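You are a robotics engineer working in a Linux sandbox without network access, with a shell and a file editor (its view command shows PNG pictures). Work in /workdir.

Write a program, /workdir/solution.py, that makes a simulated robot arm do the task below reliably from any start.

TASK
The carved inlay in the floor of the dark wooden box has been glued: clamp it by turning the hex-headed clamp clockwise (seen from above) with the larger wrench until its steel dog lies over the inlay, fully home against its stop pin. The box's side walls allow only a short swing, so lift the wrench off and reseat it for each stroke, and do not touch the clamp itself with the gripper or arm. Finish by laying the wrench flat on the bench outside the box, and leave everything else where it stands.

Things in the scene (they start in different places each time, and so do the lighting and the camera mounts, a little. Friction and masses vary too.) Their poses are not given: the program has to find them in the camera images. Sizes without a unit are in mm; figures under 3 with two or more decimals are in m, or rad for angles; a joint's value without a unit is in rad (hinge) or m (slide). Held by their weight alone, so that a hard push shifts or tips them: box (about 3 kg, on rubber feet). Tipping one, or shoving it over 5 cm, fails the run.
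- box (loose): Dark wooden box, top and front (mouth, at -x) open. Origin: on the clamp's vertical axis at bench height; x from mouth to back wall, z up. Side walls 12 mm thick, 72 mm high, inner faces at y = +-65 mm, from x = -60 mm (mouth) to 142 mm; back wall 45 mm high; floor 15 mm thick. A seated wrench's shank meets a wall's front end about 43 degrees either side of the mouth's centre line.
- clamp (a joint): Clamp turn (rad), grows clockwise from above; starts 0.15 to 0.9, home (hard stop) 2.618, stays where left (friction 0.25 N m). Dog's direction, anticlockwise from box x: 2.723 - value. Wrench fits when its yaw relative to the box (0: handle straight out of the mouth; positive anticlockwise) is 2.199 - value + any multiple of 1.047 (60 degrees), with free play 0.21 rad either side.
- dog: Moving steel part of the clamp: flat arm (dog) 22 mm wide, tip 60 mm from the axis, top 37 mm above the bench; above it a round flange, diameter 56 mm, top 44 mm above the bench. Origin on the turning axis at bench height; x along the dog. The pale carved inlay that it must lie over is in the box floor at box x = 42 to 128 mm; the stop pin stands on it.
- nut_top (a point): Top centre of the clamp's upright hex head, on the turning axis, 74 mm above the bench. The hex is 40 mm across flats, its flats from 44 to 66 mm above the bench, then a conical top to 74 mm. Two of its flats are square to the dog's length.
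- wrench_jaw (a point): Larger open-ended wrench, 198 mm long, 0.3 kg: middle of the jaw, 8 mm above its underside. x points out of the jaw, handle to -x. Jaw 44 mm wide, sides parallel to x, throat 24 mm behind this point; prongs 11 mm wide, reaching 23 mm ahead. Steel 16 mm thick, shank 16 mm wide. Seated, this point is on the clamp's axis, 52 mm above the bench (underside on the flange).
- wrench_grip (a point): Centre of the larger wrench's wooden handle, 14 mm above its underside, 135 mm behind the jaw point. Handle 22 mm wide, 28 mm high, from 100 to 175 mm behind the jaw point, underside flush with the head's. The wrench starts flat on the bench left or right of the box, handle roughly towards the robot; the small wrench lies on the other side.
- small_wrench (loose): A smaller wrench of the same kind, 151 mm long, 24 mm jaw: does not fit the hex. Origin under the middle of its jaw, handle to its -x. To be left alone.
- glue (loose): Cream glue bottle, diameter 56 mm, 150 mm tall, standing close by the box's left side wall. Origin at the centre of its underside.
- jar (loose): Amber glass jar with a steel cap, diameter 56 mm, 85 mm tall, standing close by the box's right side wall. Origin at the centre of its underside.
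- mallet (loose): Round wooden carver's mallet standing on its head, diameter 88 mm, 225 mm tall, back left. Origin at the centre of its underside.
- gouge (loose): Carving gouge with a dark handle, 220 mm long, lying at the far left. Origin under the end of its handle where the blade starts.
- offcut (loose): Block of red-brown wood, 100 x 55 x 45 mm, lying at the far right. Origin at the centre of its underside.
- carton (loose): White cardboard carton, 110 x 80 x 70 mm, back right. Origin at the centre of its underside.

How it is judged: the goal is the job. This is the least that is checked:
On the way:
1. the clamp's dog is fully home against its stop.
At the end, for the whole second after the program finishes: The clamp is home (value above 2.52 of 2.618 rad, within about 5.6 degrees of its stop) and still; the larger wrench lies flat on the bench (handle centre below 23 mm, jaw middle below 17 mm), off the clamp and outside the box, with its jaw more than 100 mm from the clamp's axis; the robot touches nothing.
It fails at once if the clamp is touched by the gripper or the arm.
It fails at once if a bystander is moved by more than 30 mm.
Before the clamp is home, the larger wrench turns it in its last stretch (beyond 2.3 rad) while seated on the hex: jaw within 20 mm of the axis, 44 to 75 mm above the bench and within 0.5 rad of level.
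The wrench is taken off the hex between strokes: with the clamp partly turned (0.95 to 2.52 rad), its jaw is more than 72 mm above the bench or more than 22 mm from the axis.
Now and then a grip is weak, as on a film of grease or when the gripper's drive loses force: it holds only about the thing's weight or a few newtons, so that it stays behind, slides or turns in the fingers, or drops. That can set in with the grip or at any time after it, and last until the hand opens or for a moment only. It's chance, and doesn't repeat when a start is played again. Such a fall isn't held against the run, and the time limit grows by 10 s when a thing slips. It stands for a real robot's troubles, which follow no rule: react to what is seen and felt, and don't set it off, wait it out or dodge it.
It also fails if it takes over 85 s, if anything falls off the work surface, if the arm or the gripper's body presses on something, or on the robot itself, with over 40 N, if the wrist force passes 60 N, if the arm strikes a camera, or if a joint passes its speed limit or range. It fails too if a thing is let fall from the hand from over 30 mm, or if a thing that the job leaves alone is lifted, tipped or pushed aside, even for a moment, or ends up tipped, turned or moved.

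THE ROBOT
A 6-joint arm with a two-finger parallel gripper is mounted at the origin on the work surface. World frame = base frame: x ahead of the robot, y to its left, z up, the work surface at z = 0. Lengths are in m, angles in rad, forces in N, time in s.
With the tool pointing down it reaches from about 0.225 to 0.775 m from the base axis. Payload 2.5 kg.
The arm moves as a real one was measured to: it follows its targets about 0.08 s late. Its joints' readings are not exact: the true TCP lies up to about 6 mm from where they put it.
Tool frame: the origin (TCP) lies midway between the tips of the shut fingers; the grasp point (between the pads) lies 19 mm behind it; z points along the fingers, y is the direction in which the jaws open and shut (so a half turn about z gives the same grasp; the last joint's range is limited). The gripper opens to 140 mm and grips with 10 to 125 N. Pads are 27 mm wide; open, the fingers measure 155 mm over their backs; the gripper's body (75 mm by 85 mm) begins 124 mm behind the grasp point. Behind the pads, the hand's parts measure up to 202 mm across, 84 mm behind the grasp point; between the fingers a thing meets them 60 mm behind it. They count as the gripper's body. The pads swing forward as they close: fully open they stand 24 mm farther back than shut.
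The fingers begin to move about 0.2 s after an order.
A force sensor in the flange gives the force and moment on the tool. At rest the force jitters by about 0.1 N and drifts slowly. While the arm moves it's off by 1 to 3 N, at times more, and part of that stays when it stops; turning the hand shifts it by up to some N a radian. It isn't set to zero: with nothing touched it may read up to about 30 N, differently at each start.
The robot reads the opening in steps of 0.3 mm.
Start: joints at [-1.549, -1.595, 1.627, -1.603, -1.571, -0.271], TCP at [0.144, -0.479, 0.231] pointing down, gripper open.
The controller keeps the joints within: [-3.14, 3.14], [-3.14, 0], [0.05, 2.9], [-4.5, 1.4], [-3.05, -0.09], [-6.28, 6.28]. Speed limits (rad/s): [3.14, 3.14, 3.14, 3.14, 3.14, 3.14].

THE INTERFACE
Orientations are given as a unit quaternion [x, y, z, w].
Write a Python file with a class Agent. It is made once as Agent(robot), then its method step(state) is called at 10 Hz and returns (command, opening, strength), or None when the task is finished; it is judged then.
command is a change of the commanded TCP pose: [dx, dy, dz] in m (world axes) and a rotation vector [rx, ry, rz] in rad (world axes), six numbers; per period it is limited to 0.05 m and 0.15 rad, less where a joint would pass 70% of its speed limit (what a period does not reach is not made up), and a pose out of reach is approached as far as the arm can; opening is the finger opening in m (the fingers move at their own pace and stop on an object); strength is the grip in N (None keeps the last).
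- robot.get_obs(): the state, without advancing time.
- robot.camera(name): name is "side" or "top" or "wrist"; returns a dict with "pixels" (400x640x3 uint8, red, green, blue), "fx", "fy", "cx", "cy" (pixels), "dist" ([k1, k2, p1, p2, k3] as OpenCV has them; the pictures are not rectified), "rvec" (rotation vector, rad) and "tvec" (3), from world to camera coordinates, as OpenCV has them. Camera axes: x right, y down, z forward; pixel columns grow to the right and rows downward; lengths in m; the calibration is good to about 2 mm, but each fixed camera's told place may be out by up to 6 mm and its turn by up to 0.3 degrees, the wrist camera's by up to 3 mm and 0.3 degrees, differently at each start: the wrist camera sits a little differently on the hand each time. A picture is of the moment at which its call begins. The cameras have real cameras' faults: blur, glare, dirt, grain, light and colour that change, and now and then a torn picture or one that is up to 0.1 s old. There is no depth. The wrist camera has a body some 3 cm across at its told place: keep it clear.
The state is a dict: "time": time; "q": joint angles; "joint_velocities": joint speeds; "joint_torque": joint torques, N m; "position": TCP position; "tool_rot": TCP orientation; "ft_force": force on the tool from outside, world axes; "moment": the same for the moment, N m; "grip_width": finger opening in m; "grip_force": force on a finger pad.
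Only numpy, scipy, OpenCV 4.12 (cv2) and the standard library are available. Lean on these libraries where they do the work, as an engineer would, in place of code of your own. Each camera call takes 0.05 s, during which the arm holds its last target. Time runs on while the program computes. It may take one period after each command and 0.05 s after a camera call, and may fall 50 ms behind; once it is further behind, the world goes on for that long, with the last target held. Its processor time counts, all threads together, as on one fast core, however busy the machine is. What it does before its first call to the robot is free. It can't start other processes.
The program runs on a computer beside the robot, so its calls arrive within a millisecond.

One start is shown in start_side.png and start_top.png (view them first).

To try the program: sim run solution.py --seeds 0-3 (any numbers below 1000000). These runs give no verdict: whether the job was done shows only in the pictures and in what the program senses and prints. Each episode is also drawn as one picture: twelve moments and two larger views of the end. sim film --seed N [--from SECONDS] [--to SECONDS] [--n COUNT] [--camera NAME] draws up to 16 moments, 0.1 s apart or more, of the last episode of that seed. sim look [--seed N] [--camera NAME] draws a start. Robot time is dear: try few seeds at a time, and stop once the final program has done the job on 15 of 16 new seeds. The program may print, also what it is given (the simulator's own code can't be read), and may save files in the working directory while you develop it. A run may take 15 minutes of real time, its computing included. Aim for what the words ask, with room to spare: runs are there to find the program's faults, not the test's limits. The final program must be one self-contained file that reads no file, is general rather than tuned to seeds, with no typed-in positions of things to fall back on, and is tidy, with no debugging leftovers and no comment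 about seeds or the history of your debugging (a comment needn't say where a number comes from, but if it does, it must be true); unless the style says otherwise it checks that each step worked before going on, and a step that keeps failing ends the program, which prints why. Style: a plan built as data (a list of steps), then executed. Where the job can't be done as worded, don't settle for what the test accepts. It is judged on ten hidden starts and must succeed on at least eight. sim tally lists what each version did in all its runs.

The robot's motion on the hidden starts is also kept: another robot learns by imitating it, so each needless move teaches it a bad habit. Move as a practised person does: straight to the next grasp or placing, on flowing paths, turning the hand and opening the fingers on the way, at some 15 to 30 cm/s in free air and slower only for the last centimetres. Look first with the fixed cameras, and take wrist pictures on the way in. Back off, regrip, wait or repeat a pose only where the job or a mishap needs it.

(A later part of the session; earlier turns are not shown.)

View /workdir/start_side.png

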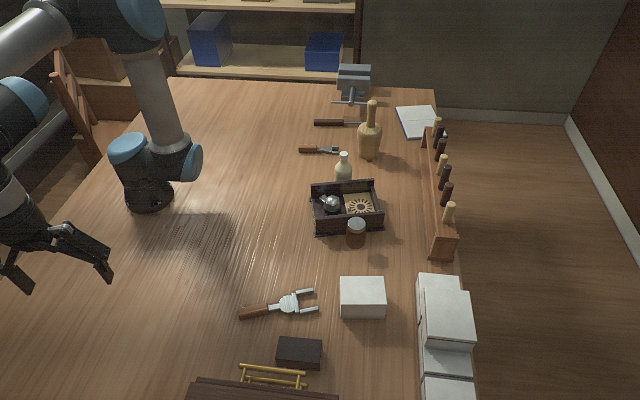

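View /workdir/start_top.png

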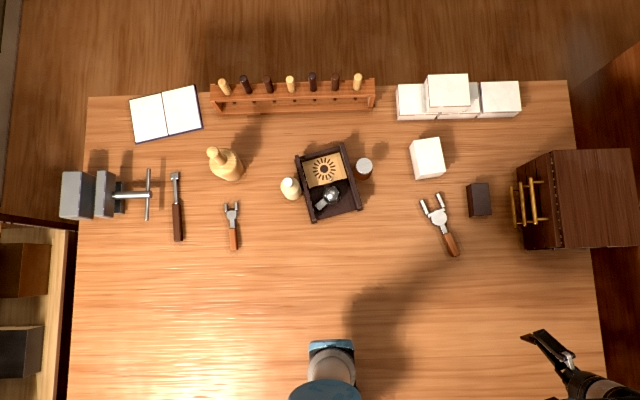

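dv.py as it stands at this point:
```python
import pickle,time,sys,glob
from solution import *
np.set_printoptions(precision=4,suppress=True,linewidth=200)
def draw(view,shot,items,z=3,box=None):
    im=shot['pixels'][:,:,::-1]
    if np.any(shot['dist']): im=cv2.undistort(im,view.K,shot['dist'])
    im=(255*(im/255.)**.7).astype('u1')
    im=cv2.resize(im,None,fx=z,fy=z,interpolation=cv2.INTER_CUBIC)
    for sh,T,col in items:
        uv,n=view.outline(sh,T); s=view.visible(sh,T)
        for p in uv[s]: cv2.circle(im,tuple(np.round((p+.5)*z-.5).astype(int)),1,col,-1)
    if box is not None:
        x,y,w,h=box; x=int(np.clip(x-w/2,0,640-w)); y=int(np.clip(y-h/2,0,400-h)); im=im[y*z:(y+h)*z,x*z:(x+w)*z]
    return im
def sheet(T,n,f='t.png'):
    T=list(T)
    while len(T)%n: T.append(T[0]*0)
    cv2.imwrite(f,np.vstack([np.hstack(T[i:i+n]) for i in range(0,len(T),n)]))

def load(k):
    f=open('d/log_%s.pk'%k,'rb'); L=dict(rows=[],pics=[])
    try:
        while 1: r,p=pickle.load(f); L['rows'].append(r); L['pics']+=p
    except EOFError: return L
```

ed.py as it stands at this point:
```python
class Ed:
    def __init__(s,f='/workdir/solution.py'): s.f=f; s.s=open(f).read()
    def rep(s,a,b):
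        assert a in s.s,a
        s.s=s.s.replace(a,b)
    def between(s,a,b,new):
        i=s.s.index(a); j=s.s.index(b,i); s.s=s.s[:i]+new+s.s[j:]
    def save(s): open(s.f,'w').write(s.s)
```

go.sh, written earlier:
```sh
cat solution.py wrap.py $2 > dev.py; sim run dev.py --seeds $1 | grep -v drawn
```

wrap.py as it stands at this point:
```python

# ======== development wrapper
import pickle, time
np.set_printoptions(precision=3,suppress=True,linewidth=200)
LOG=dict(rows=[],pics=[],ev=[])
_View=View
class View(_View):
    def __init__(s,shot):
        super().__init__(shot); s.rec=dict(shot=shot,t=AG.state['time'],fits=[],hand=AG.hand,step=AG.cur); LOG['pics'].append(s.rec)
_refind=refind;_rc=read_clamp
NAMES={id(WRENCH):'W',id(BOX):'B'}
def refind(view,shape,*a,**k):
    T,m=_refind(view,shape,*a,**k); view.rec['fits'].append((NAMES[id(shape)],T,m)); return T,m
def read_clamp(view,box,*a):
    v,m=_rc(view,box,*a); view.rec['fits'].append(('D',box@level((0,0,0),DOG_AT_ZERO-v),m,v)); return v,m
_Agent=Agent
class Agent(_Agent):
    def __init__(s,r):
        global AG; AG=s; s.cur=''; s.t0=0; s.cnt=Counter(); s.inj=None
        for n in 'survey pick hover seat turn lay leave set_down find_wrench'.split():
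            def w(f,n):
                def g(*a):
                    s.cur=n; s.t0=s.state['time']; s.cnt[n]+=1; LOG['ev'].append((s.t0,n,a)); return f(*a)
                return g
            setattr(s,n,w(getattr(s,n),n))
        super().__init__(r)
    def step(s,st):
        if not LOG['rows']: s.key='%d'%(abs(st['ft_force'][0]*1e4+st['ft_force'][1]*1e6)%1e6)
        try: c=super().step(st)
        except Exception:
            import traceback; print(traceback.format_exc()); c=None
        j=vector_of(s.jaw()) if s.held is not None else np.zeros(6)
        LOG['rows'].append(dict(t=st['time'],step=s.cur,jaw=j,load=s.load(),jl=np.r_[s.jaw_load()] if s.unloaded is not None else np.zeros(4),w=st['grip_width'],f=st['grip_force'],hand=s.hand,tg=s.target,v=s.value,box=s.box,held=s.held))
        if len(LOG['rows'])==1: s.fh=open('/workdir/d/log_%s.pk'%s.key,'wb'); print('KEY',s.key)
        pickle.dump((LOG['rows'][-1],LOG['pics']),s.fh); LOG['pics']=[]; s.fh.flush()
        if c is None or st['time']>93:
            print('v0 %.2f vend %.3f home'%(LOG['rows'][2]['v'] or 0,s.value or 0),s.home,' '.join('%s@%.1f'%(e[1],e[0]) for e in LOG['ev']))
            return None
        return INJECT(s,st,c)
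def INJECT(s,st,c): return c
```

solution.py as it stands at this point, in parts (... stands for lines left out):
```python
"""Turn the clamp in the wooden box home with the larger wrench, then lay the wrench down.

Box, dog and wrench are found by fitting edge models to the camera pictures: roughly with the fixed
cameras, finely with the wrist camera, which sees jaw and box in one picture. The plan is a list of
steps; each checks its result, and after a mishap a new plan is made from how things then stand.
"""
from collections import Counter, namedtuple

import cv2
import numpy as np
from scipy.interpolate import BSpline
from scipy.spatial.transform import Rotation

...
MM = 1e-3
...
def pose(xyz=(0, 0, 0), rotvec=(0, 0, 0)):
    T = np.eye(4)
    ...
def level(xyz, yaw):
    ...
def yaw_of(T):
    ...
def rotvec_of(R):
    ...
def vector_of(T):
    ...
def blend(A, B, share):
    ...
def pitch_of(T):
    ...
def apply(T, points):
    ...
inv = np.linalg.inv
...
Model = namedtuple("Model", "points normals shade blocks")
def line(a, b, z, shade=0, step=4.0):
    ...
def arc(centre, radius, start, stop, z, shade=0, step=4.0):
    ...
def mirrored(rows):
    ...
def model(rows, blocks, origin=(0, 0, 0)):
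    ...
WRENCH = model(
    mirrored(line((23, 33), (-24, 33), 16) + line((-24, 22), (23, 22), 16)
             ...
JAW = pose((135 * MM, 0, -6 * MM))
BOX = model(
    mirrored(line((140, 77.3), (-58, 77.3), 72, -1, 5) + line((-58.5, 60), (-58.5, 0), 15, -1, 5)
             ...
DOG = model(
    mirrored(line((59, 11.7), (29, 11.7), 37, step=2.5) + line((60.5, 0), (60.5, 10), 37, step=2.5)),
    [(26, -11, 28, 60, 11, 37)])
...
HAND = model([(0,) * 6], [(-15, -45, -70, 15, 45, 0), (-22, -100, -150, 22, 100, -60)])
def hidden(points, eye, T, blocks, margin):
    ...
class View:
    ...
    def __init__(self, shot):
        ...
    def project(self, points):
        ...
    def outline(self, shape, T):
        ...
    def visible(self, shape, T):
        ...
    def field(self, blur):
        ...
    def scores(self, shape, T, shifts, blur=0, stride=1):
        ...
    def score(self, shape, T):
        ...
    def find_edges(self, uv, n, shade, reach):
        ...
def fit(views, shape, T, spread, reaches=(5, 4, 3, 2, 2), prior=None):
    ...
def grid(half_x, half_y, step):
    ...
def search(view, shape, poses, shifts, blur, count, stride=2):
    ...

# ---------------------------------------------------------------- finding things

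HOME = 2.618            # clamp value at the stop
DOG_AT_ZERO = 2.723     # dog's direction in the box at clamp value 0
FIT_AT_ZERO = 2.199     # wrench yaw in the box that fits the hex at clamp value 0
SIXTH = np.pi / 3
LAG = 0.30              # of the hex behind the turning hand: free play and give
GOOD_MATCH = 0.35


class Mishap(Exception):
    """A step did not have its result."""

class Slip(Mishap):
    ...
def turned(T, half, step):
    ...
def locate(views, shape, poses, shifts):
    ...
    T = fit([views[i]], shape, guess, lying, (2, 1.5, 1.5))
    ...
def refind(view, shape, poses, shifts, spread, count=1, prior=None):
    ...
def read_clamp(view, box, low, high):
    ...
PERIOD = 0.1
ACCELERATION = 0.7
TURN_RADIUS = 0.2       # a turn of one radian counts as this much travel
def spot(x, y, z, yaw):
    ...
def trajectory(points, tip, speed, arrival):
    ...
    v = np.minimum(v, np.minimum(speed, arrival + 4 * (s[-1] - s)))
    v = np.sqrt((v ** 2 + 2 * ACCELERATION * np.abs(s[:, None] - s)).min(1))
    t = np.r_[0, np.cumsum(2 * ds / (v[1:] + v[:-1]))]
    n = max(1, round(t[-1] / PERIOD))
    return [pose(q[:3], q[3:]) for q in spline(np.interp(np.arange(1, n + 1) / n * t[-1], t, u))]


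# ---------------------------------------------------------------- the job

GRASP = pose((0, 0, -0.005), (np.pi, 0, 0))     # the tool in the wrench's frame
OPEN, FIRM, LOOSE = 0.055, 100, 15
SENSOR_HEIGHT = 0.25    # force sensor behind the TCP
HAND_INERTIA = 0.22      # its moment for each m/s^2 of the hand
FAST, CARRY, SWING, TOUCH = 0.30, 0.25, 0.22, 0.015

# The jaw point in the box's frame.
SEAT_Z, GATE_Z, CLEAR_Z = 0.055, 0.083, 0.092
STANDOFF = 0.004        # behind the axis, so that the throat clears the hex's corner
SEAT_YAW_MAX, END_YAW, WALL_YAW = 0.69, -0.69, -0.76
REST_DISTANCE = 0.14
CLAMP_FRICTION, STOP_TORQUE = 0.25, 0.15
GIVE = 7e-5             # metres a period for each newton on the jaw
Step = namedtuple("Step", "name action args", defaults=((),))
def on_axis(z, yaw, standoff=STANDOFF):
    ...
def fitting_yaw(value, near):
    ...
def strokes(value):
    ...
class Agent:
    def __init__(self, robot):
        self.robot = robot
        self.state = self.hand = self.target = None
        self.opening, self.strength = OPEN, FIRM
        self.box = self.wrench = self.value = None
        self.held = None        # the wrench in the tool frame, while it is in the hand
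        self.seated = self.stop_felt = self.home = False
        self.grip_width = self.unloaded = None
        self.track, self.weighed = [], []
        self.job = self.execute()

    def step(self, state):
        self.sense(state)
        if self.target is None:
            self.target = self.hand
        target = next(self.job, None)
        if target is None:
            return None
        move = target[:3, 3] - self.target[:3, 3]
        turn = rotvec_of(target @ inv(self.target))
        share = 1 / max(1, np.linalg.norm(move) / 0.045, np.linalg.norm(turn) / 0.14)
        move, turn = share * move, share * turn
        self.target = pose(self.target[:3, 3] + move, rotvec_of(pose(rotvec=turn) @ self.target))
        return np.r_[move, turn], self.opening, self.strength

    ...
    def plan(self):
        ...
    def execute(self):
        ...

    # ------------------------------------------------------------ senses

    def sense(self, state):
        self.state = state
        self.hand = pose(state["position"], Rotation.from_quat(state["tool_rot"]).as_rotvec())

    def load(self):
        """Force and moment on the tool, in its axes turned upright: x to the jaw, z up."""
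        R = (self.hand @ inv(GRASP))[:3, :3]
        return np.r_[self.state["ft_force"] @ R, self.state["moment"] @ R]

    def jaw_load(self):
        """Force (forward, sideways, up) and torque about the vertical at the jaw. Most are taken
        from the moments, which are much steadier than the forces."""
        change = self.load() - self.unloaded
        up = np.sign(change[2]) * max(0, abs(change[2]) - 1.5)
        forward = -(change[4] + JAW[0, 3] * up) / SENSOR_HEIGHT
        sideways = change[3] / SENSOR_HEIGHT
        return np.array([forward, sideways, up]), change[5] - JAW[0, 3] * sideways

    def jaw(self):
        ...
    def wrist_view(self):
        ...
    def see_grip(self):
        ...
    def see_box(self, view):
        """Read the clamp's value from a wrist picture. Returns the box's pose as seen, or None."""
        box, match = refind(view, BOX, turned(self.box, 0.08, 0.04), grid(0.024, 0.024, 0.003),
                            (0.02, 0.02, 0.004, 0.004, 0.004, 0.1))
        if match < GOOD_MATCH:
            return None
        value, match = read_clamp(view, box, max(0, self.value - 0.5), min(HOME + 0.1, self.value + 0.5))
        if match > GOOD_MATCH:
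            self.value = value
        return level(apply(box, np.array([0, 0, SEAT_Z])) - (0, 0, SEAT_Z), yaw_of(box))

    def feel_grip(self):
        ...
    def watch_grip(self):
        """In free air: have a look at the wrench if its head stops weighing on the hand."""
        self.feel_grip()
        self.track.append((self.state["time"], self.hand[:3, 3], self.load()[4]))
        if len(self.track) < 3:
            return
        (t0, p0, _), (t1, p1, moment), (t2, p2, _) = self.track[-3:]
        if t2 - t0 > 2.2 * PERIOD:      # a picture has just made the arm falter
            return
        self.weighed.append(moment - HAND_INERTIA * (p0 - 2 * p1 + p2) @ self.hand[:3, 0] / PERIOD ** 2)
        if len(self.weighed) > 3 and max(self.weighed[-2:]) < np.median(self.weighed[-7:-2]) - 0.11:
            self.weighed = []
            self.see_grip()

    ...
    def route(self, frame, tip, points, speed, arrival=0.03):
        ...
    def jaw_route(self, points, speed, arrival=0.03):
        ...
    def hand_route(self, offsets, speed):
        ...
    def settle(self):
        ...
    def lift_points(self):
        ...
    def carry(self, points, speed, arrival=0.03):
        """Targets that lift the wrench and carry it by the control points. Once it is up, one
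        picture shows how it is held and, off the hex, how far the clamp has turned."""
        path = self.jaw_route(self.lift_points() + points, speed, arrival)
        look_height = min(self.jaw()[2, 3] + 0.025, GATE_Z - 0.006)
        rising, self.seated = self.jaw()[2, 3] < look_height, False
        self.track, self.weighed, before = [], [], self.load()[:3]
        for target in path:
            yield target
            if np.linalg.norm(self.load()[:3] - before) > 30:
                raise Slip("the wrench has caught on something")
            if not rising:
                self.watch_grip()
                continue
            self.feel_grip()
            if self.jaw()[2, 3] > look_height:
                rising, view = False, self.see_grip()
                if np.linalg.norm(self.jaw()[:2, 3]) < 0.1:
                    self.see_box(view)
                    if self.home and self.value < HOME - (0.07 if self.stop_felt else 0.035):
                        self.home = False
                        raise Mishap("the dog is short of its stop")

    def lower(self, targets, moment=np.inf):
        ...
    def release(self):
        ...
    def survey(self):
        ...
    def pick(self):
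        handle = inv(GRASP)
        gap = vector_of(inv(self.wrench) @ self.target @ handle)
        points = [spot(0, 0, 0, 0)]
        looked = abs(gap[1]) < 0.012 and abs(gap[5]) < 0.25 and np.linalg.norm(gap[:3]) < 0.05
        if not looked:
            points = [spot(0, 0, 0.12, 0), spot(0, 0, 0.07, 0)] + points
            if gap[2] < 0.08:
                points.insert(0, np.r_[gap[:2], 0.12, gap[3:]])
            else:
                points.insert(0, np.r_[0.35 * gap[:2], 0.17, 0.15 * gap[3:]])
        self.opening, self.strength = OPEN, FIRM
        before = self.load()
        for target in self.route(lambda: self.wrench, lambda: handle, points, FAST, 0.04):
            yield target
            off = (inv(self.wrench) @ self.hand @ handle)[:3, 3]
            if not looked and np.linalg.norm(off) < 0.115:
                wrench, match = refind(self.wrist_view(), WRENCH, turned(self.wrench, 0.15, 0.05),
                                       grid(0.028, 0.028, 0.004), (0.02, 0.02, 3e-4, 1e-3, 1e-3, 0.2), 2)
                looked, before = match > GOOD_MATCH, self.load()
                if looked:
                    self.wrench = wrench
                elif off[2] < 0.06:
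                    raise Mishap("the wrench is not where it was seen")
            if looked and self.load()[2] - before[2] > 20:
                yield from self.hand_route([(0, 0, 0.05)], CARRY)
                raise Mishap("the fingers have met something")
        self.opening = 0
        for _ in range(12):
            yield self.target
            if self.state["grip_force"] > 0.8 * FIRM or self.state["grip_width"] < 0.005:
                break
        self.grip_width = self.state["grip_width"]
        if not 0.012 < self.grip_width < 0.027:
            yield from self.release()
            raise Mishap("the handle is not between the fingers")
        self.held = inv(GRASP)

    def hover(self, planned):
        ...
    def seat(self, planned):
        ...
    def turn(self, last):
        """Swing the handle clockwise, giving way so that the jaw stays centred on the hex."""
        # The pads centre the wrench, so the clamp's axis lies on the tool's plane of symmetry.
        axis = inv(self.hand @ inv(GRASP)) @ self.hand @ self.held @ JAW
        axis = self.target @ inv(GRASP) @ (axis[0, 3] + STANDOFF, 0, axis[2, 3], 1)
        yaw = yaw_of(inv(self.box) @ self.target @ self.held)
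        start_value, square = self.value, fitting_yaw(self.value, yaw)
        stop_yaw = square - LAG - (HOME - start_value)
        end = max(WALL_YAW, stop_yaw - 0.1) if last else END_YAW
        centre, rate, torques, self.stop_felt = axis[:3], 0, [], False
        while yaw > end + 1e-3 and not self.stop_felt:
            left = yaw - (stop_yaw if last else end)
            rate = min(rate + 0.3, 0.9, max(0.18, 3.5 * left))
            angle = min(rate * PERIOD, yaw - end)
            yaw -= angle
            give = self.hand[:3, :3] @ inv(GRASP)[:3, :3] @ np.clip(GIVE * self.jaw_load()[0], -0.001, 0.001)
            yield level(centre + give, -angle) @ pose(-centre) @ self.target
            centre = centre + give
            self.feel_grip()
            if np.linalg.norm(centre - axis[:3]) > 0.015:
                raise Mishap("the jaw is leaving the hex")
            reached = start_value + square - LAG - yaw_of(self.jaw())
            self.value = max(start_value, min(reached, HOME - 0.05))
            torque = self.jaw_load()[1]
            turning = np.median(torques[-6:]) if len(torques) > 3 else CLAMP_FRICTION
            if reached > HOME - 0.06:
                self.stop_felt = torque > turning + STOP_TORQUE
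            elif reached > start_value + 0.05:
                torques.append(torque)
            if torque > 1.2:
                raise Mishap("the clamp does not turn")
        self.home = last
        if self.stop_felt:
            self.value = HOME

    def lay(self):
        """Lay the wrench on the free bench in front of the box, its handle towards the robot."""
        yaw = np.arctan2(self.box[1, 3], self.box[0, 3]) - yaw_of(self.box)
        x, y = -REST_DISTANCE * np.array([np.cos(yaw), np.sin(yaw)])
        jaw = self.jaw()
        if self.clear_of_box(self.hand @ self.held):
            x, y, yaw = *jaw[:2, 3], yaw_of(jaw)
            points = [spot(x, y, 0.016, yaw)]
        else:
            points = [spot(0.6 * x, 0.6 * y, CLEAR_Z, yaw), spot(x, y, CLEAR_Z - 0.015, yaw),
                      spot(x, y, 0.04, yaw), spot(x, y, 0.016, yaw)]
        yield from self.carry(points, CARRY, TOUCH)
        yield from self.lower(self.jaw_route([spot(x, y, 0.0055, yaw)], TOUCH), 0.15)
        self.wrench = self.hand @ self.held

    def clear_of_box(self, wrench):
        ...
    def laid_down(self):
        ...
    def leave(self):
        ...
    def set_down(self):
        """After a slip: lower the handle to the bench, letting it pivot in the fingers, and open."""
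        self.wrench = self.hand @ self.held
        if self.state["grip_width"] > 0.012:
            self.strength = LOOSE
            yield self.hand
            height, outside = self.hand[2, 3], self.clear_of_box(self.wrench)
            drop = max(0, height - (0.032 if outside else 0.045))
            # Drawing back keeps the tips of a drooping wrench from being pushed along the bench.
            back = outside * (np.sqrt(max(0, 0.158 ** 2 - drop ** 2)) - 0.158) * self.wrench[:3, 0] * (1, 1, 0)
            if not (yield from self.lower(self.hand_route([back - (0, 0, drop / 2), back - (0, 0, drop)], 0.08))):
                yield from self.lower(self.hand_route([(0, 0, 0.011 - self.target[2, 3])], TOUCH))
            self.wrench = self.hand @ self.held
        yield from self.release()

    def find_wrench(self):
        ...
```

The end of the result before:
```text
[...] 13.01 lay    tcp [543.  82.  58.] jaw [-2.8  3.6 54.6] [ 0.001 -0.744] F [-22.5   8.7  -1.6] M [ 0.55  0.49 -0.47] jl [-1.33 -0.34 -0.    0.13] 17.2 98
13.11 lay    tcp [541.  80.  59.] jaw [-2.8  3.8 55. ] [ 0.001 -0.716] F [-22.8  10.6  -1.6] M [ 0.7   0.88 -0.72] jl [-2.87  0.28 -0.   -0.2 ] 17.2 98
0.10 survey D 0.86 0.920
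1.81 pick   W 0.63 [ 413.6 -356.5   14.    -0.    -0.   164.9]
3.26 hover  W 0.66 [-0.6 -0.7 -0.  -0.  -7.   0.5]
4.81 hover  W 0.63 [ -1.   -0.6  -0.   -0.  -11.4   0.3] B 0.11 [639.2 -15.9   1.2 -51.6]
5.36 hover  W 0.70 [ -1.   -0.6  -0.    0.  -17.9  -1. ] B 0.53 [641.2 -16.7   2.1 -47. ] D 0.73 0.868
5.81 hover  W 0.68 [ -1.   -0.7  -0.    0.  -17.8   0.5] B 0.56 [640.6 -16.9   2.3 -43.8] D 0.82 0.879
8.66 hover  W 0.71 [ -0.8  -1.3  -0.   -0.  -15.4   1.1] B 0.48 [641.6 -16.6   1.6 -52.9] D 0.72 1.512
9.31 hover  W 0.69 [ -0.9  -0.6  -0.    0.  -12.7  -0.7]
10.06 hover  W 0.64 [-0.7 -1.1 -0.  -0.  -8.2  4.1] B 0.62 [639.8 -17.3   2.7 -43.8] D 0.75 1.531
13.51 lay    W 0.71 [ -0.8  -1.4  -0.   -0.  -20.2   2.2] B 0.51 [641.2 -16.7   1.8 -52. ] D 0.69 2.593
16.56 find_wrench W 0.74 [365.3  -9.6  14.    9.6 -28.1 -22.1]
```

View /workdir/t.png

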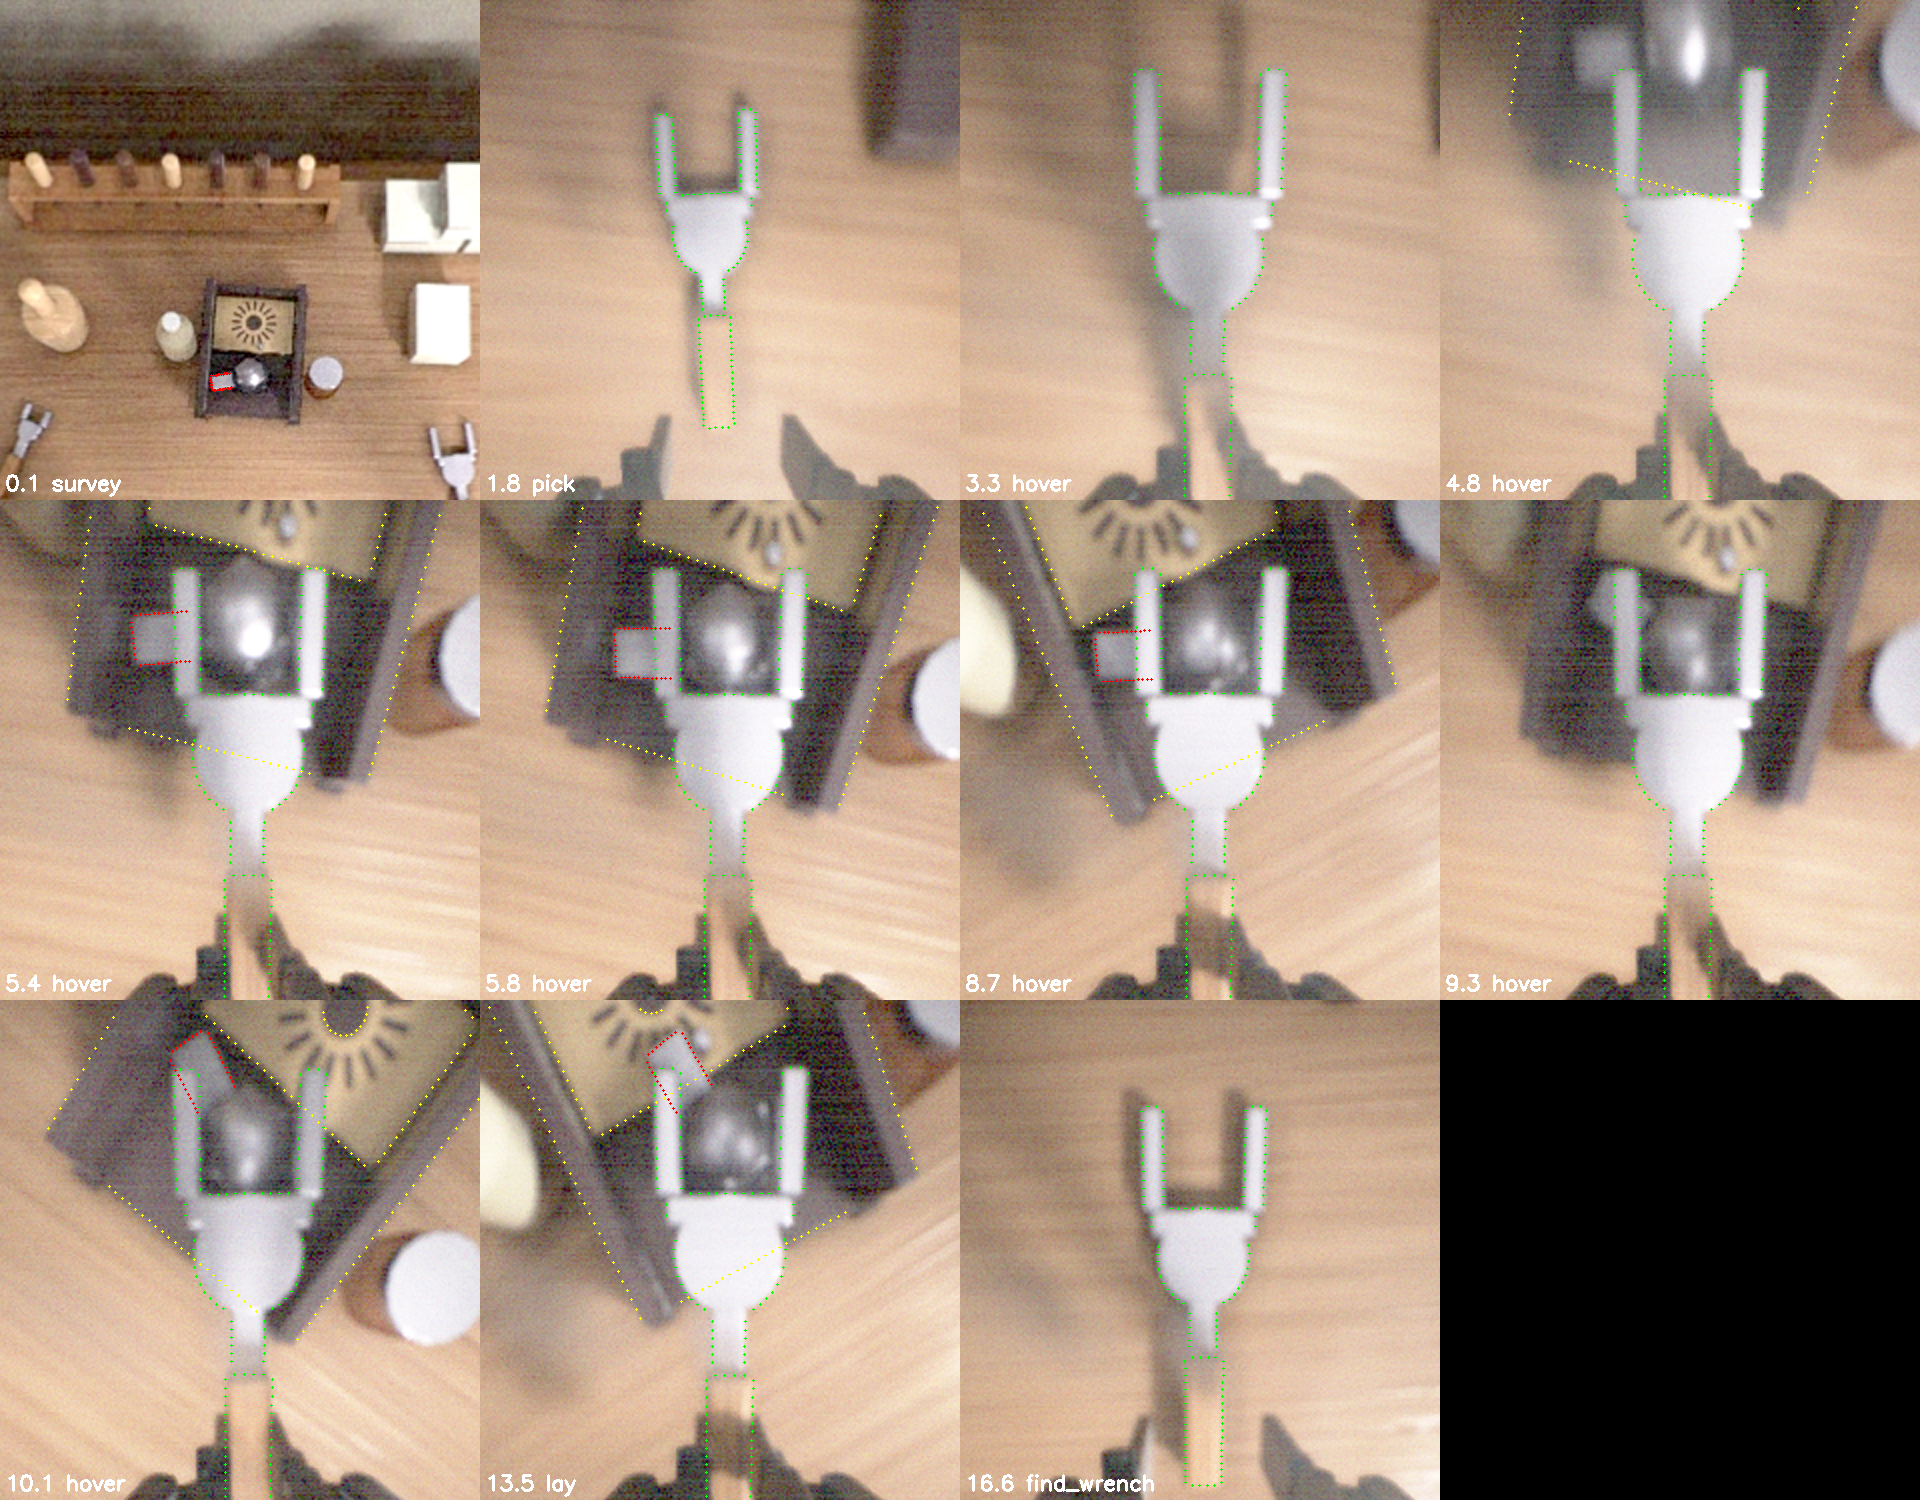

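```bash
cd /workdir; cat > b.py <<'E'
from dv import *
np.set_printoptions(precision=2)
for k in '769976 61723 496757 326873 791845 585918 231578 29141'.split():
    R=load(k)['rows']
    t=np.array([r['t'] for r in R]);P=np.array([r['hand'][:3,3] for r in R]);Y=np.array([yaw_of(r['hand']) for r in R]);Ld=np.array([r['load'] for r in R])
    H=np.array([r['held'] is not None for r in R])
    free=np.array([(r['step']=='pick' and r['hand'][2,3]>.03) or (r['step'] in('hover','lay') and r['jaw'][2]>.075) for r in R])
    A=np.zeros((len(R),3));A[1:-1]=(P[2:]-2*P[1:-1]+P[:-2])/.01
    ok=np.r_[False,(t[2:]-t[:-2])<.21,False]&free
    ax=A[:,0]*np.cos(Y)+A[:,1]*np.sin(Y);ay=-A[:,0]*np.sin(Y)+A[:,1]*np.cos(Y)
    first=t<[r['t'] for r in R if r['step']=='turn'][0]
    print(k)
    for nm,X in(('lin',np.c_[Y*0+1,H,Y,ax,ay]),('trig',np.c_[Y*0+1,H,np.sin(Y),np.cos(Y),ax,ay])):
        c=np.linalg.lstsq(X[ok],Ld[ok,3:],rcond=None)[0];c1=np.linalg.lstsq(X[ok&first],Ld[ok&first,3:],rcond=None)[0]
        print(' ',nm,*c.T,'res',(X@c-Ld[:,3:])[ok].std(0),'pred',(X@c1-Ld[:,3:])[ok&~first].std(0))
E
python3 b.py
```

```text
769976
  lin [-1.31 -0.1  -0.54 -0.22  0.17] [-0.21  0.11  1.14  0.03  0.25] [ 0.39  0.02  0.83  0.   -0.02] res [0.13 0.09 0.02] pred [0.31 0.2  0.03]
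  trig [-0.16  0.06 -0.32 -1.35  0.03 -0.21] [ 0.02  0.15  1.37 -0.27  0.19  0.01] [ 0.06 -0.02  0.87  0.4  -0.01  0.  ] res [0.03 0.04 0.01] pred [0.05 0.12 0.02]
61723
  lin [-0.03  0.03  0.45 -0.03 -0.17] [ 0.4   0.26  0.15  0.33 -0.07] [-0.08 -0.   -0.19 -0.    0.01] res [0.03 0.04 0.01] pred [0.02 0.07 0.01]
  trig [-0.03  0.03  0.51 -0.01  0.02 -0.22] [ 0.11  0.26  0.07  0.31  0.28 -0.02] [ 0.03 -0.01 -0.17 -0.11  0.01  0.01] res [0.02 0.03 0.01] pred [0.03 0.03 0.01]
496757
  lin [ 0.5   0.05  0.37  0.   -0.29] [ 0.42  0.09 -0.43  0.21 -0.18] [-0.78 -0.03  0.12 -0.03  0.21] res [0.05 0.04 0.08] pred [0.11 0.07 0.15]
  trig [-0.07  0.04  0.26  0.62 -0.02 -0.15] [ 0.23  0.09 -0.53  0.22  0.19 -0.09] [-0.08 -0.02  0.32 -0.76  0.01  0.  ] res [0.02 0.02 0.01] pred [0.03 0.03 0.01]
326873
  lin [-0.03  0.03 -0.03 -0.02 -0.15] [ 0.1   0.13  0.08  0.2  -0.02] [-0.13 -0.   -0.05 -0.02  0.09] res [0.02 0.03 0.02] pred [0.02 0.05 0.05]
  trig [ 0.03  0.03 -0.04 -0.07 -0.   -0.19] [ 0.22  0.14  0.08 -0.14  0.22 -0.09] [ 0.02  0.01 -0.08 -0.19  0.   -0.  ] res [0.01 0.02 0.01] pred [0.06 0.03 0.02]
791845
  lin [-0.3   0.04 -0.16 -0.05 -0.13] [-0.02  0.12  0.38  0.23 -0.14] [-0.15  0.01  0.07 -0.03  0.02] res [0.04 0.07 0.03] pred [0.05 0.07 0.03]
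  trig [ 0.03  0.04 -0.1  -0.37 -0.02 -0.17] [ 0.32  0.12  0.5  -0.4   0.28 -0.22] [ 0.02  0.01  0.11 -0.19 -0.01 -0.01] res [0.02 0.04 0.01] pred [0.03 0.04 0.01]
585918
  lin [ 0.15  0.02 -0.02  0.02 -0.22] [ 0.19  0.16 -0.01  0.22  0.03] [-0.05 -0.02 -0.02 -0.02  0.04] res [0.01 0.02 0.01] pred [0.01 0.01 0.02]
  trig [ 0.12  0.02 -0.03  0.03  0.01 -0.2 ] [ 0.21  0.16 -0.01 -0.02  0.22  0.02] [ 0.02 -0.01 -0.01 -0.08 -0.    0.  ] res [0.01 0.02 0.01] pred [0.02 0.01 0.01]
231578
  lin [ 0.    0.02 -0.11  0.05 -0.2 ] [-0.09  0.15 -0.01  0.15  0.04] [ 0.01  0.   -0.05  0.   -0.01] res [0.01 0.02 0.  ] pred [0.01 0.03 0.01]
  trig [ 0.    0.02 -0.12 -0.    0.04 -0.19] [ 0.02  0.15  0.01 -0.13  0.17 -0.  ] [ 0.01  0.   -0.06 -0.    0.   -0.  ] res [0.01 0.01 0.  ] pred [0.03 0.02 0.  ]
29141
  lin [ 0.39  0.04 -0.04 -0.02 -0.19] [-0.06  0.22 -0.04  0.19  0.04] [-0.01 -0.   -0.09  0.   -0.01] res [0.01 0.03 0.01] pred [0.02 0.05 0.01]
  trig [ 0.36  0.04 -0.05  0.03 -0.02 -0.18] [-0.17  0.22 -0.09  0.12  0.18  0.07] [ 0.03 -0.   -0.09 -0.04  0.   -0.01] res [0.01 0.03 0.01] pred [0.04 0.04 0.01]
```

```bash
cd /workdir; python3 - <<'E'
from ed import Ed
e=Ed(); rep=e.rep; between=e.between
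rep('''# ---------------------------------------------------------------- the job
''','''# ---------------------------------------------------------------- the force sensor

HAND_INERTIA = 0.2      # moment on the sensor for each m/s^2 of the hand


class LoadSensor:
    """Force and moment on the hand, in the axes of a held wrench. The sensor's offset shifts as the
    hand turns; that shift is learnt from the moves in free air and taken out."""

    def __init__(self):
        self.recent = deque(maxlen=3)
        self.normal, self.sums = np.diag([1e-6, 0.1, 0.02, 0.02]), np.zeros((4, 6))
        self.shift = np.zeros((2, 6))

    def update(self, state, axes):
        raw = np.r_[state["ft_force"] @ axes, state["moment"] @ axes]
        self.recent.append((state["time"], state["position"], axes, raw))

    def load(self):
        _, _, axes, raw = self.recent[-1]
        return raw - axes[:2, 0] @ self.shift

    def learn(self, holding):
        """Take the previous reading as one in free air. Returns it less the hand's inertia, or
        None if a picture has just made the arm falter."""
        if len(self.recent) < 3:
            return None
        (t0, p0, _, _), (t1, p1, axes, raw), (t2, p2, _, _) = self.recent
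        if abs(t1 - t0 - PERIOD) + abs(t2 - t1 - PERIOD) > 0.02:
            return None
        ax, ay, _ = (p0 - 2 * p1 + p2) @ axes / PERIOD ** 2
        still = raw - HAND_INERTIA * np.array([0, 0, 0, -ay, ax, 0])
        terms = np.r_[1, holding, axes[:2, 0]]
        self.normal += np.outer(terms, terms)
        self.sums += np.outer(terms, still)
        self.shift = np.linalg.solve(self.normal, self.sums)[2:]
        return axes[:2, 0], still


# ---------------------------------------------------------------- the job
''')
rep('''Returns it less the hand's inertia, or
        None if a picture has just made the arm falter."""
        if len(self.recent) < 3:
            return None''','''It is passed over if a picture has just
        made the arm falter."""
        if len(self.recent) < 3:
            return''')
rep("> 0.02:\n            return None","> 0.02:\n            return")
rep("        return axes[:2, 0], still\n",'''        self.weighed.append((axes[:2, 0], still))

    def lightened(self):
        """Whether the nose-down moment in free air has just fallen, and stayed so."""
        moments = [(still - heading @ self.shift)[4] for heading, still in self.weighed]
        return len(moments) > 3 and max(moments[-2:]) < np.median(moments[:-2]) - 0.09
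''')
rep("        self.recent = deque(maxlen=3)\n","        self.recent, self.weighed = deque(maxlen=3), deque(maxlen=8)\n")
rep("Counter, namedtuple","Counter, deque, namedtuple")
rep("HAND_INERTIA = 0.22      # its moment for each m/s^2 of the hand\n","")
rep("        self.track, self.weighed = [], []\n","        self.sensor = LoadSensor()\n")
rep("        self.sense(state)\n        if self.target is None","        self.sense(state)\n        self.sensor.update(state, (self.hand @ inv(GRASP))[:3, :3])\n        if self.target is None")
between("    def load(self):\n        \"\"\"Force and moment on the tool","    def jaw_load","")
between("        self.track.append","            self.see_grip()",'''        self.sensor.learn(True)
        if self.sensor.lightened():
            self.sensor.weighed.clear()
''')
rep("        self.track, self.weighed, before = [], [], self.load()[:3]","        before = self.load()[:3]\n        self.sensor.weighed.clear()")
a=e.s.index("class Agent"); e.s=e.s[:a]+e.s[a:].replace("self.load()","self.sensor.load()")
rep('''            if not looked and np.linalg.norm(off) < 0.115:''','''            if off[2] > 0.04:
                self.sensor.learn(False)
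            if not looked and np.linalg.norm(off) < 0.115:''')
between("        value, match = read_clamp(view, box, max","        return level(apply(box",'''        value, match = read_clamp(view, box, max(0, self.value - 0.3), min(HOME + 0.1, self.value + 0.3))
        if match < 0.45:
            value, match = read_clamp(view, box, 0, HOME + 0.1)
            match -= 0.2
        if match >= 0.45:
            self.value = value
''')
rep("LAG = 0.30 ","LAG = 0.31 ")
rep("rate = min(rate + 0.3, 0.9, max(0.18, 3.5 * left))","rate = min(rate + 0.3, 0.9, max(0.15, 3.5 * left))")
rep('''            if torque > 1.2:
''','''            if torque > 1.0 and not self.stop_felt:
''')
rep("reached > HOME - 0.06:","reached > HOME - 0.08:")
rep("(0.07 if self.stop_felt else 0.035)","0.05")
rep("min(reached, HOME - 0.05)","min(reached, HOME - 0.06)")
rep("0.22, 0.015","0.22, 0.012")
between("        yaw = np.arctan2(self.box[1, 3]","        self.wrench = self.hand @ self.held\n\n    def clear",'''        yaw = np.arctan2(self.box[1, 3], self.box[0, 3]) - yaw_of(self.box)
        x, y = -REST_DISTANCE * np.array([np.cos(yaw), np.sin(yaw)])
        points = [spot(0.6 * x, 0.6 * y, CLEAR_Z, yaw), spot(x, y, CLEAR_Z - 0.015, yaw), spot(x, y, 0.04, yaw),
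                  spot(x, y, 0.0135 - self.box[2, 3], yaw)]
        yield from self.carry(points, CARRY, TOUCH)
        yield from self.lower(self.hand_route([(0, 0, 0.007 - self.target[2, 3])], TOUCH), 0.1)
''')
e.save()
E
sed -i 's/load=s.load()/load=s.sensor.load()/' wrap.py
cat > inj.py <<'E'
# development only: weak grip, made by easing the fingers; 'hide' also masks it in the readings
CASES=[('hover',1,.1,9,1),('hover',1,1.2,9,1),('hover',1,1.0,.3,1),('hover',1,2.0,9,1),('turn',1,.8,9,1),('hover',2,.2,9,1),('hover',2,1.2,9,1),('lay',1,.2,9,1),
       ('lay',1,1.0,9,1),('hover',1,1.3,9,2),('hover',2,1.2,9,2),('turn',2,.8,9,2),('seat',1,.2,9,1),('hover',2,1.2,.2,1),('lay',1,1.1,9,2),('hover',1,1.9,9,2)]
import os
_st=Agent.step
def step2(s,st):
    if not hasattr(s,'case'):
        for i in PICK:
            try: os.mkdir('/workdir/d/claim%d'%i); break
            except FileExistsError: pass
        s.case=CASES[i]; s.on=None; s.off=False; print('CASE',i,s.case)
    if s.on is not None and s.case[4]==1 and s.held is not None and not s.off and st['grip_width']>.012 and st['time']<s.on+s.case[3]+.5:
        st=dict(st,grip_width=s.grip_width,grip_force=98.)
    return _st(s,st)
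Agent.step=step2
def INJECT(s,st,c):
    n,k,dt,dur,mode=s.case
    if s.on is None and s.cur==n and s.cnt[n]==k and st['time']>=s.t0+dt-.2: s.on=st['time']; print('inject at',round(s.on,1))
    if s.on is not None and not s.off:
        if c[1]>0: s.off=True
        elif st['time']<s.on+dur: return c[0],(WID if mode==1 else .03),c[2]
    return c
E
cat > goi.sh <<'E'
rm -rf d/claim*; (cat inj.py; echo "PICK=[$2]; WID=${3:-0.0217}") > inj2.py; sh go.sh $1 inj2.py
E
sh goi.sh 9-12 0,1,3,5
```

```text
seed 9: ran (22.41 s, 0.21 s of it while the program computed)
  peaks (forces smoothed over 0.04 s; joint_speed as a share of its limit): {'wrist_N': 10.43, 'joint_speed': 0.6}
  printed:
    CASE 3 ('hover', 1, 2.0, 9, 1)
    KEY 928658
    inject at 4.9
    8.3 s, bring the jaw over the hex: the wrench has moved in the fingers
    v0 0.70 vend 2.605 home True survey@0.0 pick@0.1 hover@3.1 seat@5.2 turn@5.9 hover@7.7 set_down@8.3 find_wrench@11.5 pick@11.5 hover@12.5 seat@14.7 turn@15.3 lay@17.6 leave@20.2 find_wrench@21.1
seed 10: ran (23.12 s, 0.23 s of it while the program computed)
  peaks (forces smoothed over 0.04 s; joint_speed as a share of its limit): {'wrist_N': 30.08, 'joint_speed': 0.44}
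  printed:
    CASE 0 ('hover', 1, 0.1, 9, 1)
    KEY 466475
    inject at 4.6
    5.0 s, bring the jaw over the hex: the wrench has moved in the fingers
    v0 0.59 vend 2.600 home True survey@0.0 pick@0.1 hover@4.6 set_down@5.0 find_wrench@7.0 pick@7.0 hover@7.6 seat@10.3 turn@11.0 hover@13.0 seat@15.1 turn@15.7 lay@18.0 leave@20.9 find_wrench@21.8
seed 11: ran (29.86 s, 0.21 s of it while the program computed)
  peaks (forces smoothed over 0.04 s; joint_speed as a share of its limit): {'wrist_N': 18.97, 'joint_speed': 0.49}
  printed:
    CASE 1 ('hover', 1, 1.2, 9, 1)
    KEY 439621
    inject at 5.4
    6.1 s, bring the jaw over the hex: the wrench is not seen where the hand held it
    9.2 s, bring the jaw over the hex: the wrench has moved in the fingers
    v0 0.30 vend 2.608 home True survey@0.0 pick@0.1 hover@4.4 set_down@6.1 find_wrench@6.8 pick@6.8 hover@8.7 set_down@9.2 find_wrench@11.1 pick@11.1 hover@11.8 seat@13.5 turn@14.2 hover@15.3 seat@17.3 turn@18.0 hover@20.0 seat@22.0 turn@22.7 lay@24.9 leave@27.6 find_wrench@28.5
seed 12: ran (23.95 s, 0.2 s of it while the program computed)
  peaks (forces smoothed over 0.04 s; joint_speed as a share of its limit): {'wrist_N': 10.62, 'joint_speed': 0.54}
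  printed:
    CASE 5 ('hover', 2, 0.2, 9, 1)
    KEY 67283
    inject at 9.2
    9.8 s, bring the jaw over the hex: the wrench has moved in the fingers
    v0 0.48 vend 2.603 home True survey@0.0 pick@0.1 hover@3.0 seat@6.4 turn@7.0 hover@9.2 set_down@9.8 find_wrench@12.8 pick@12.8 hover@13.9 seat@16.2 turn@16.9 lay@19.1 leave@21.7 find_wrench@22.6
4 run
```

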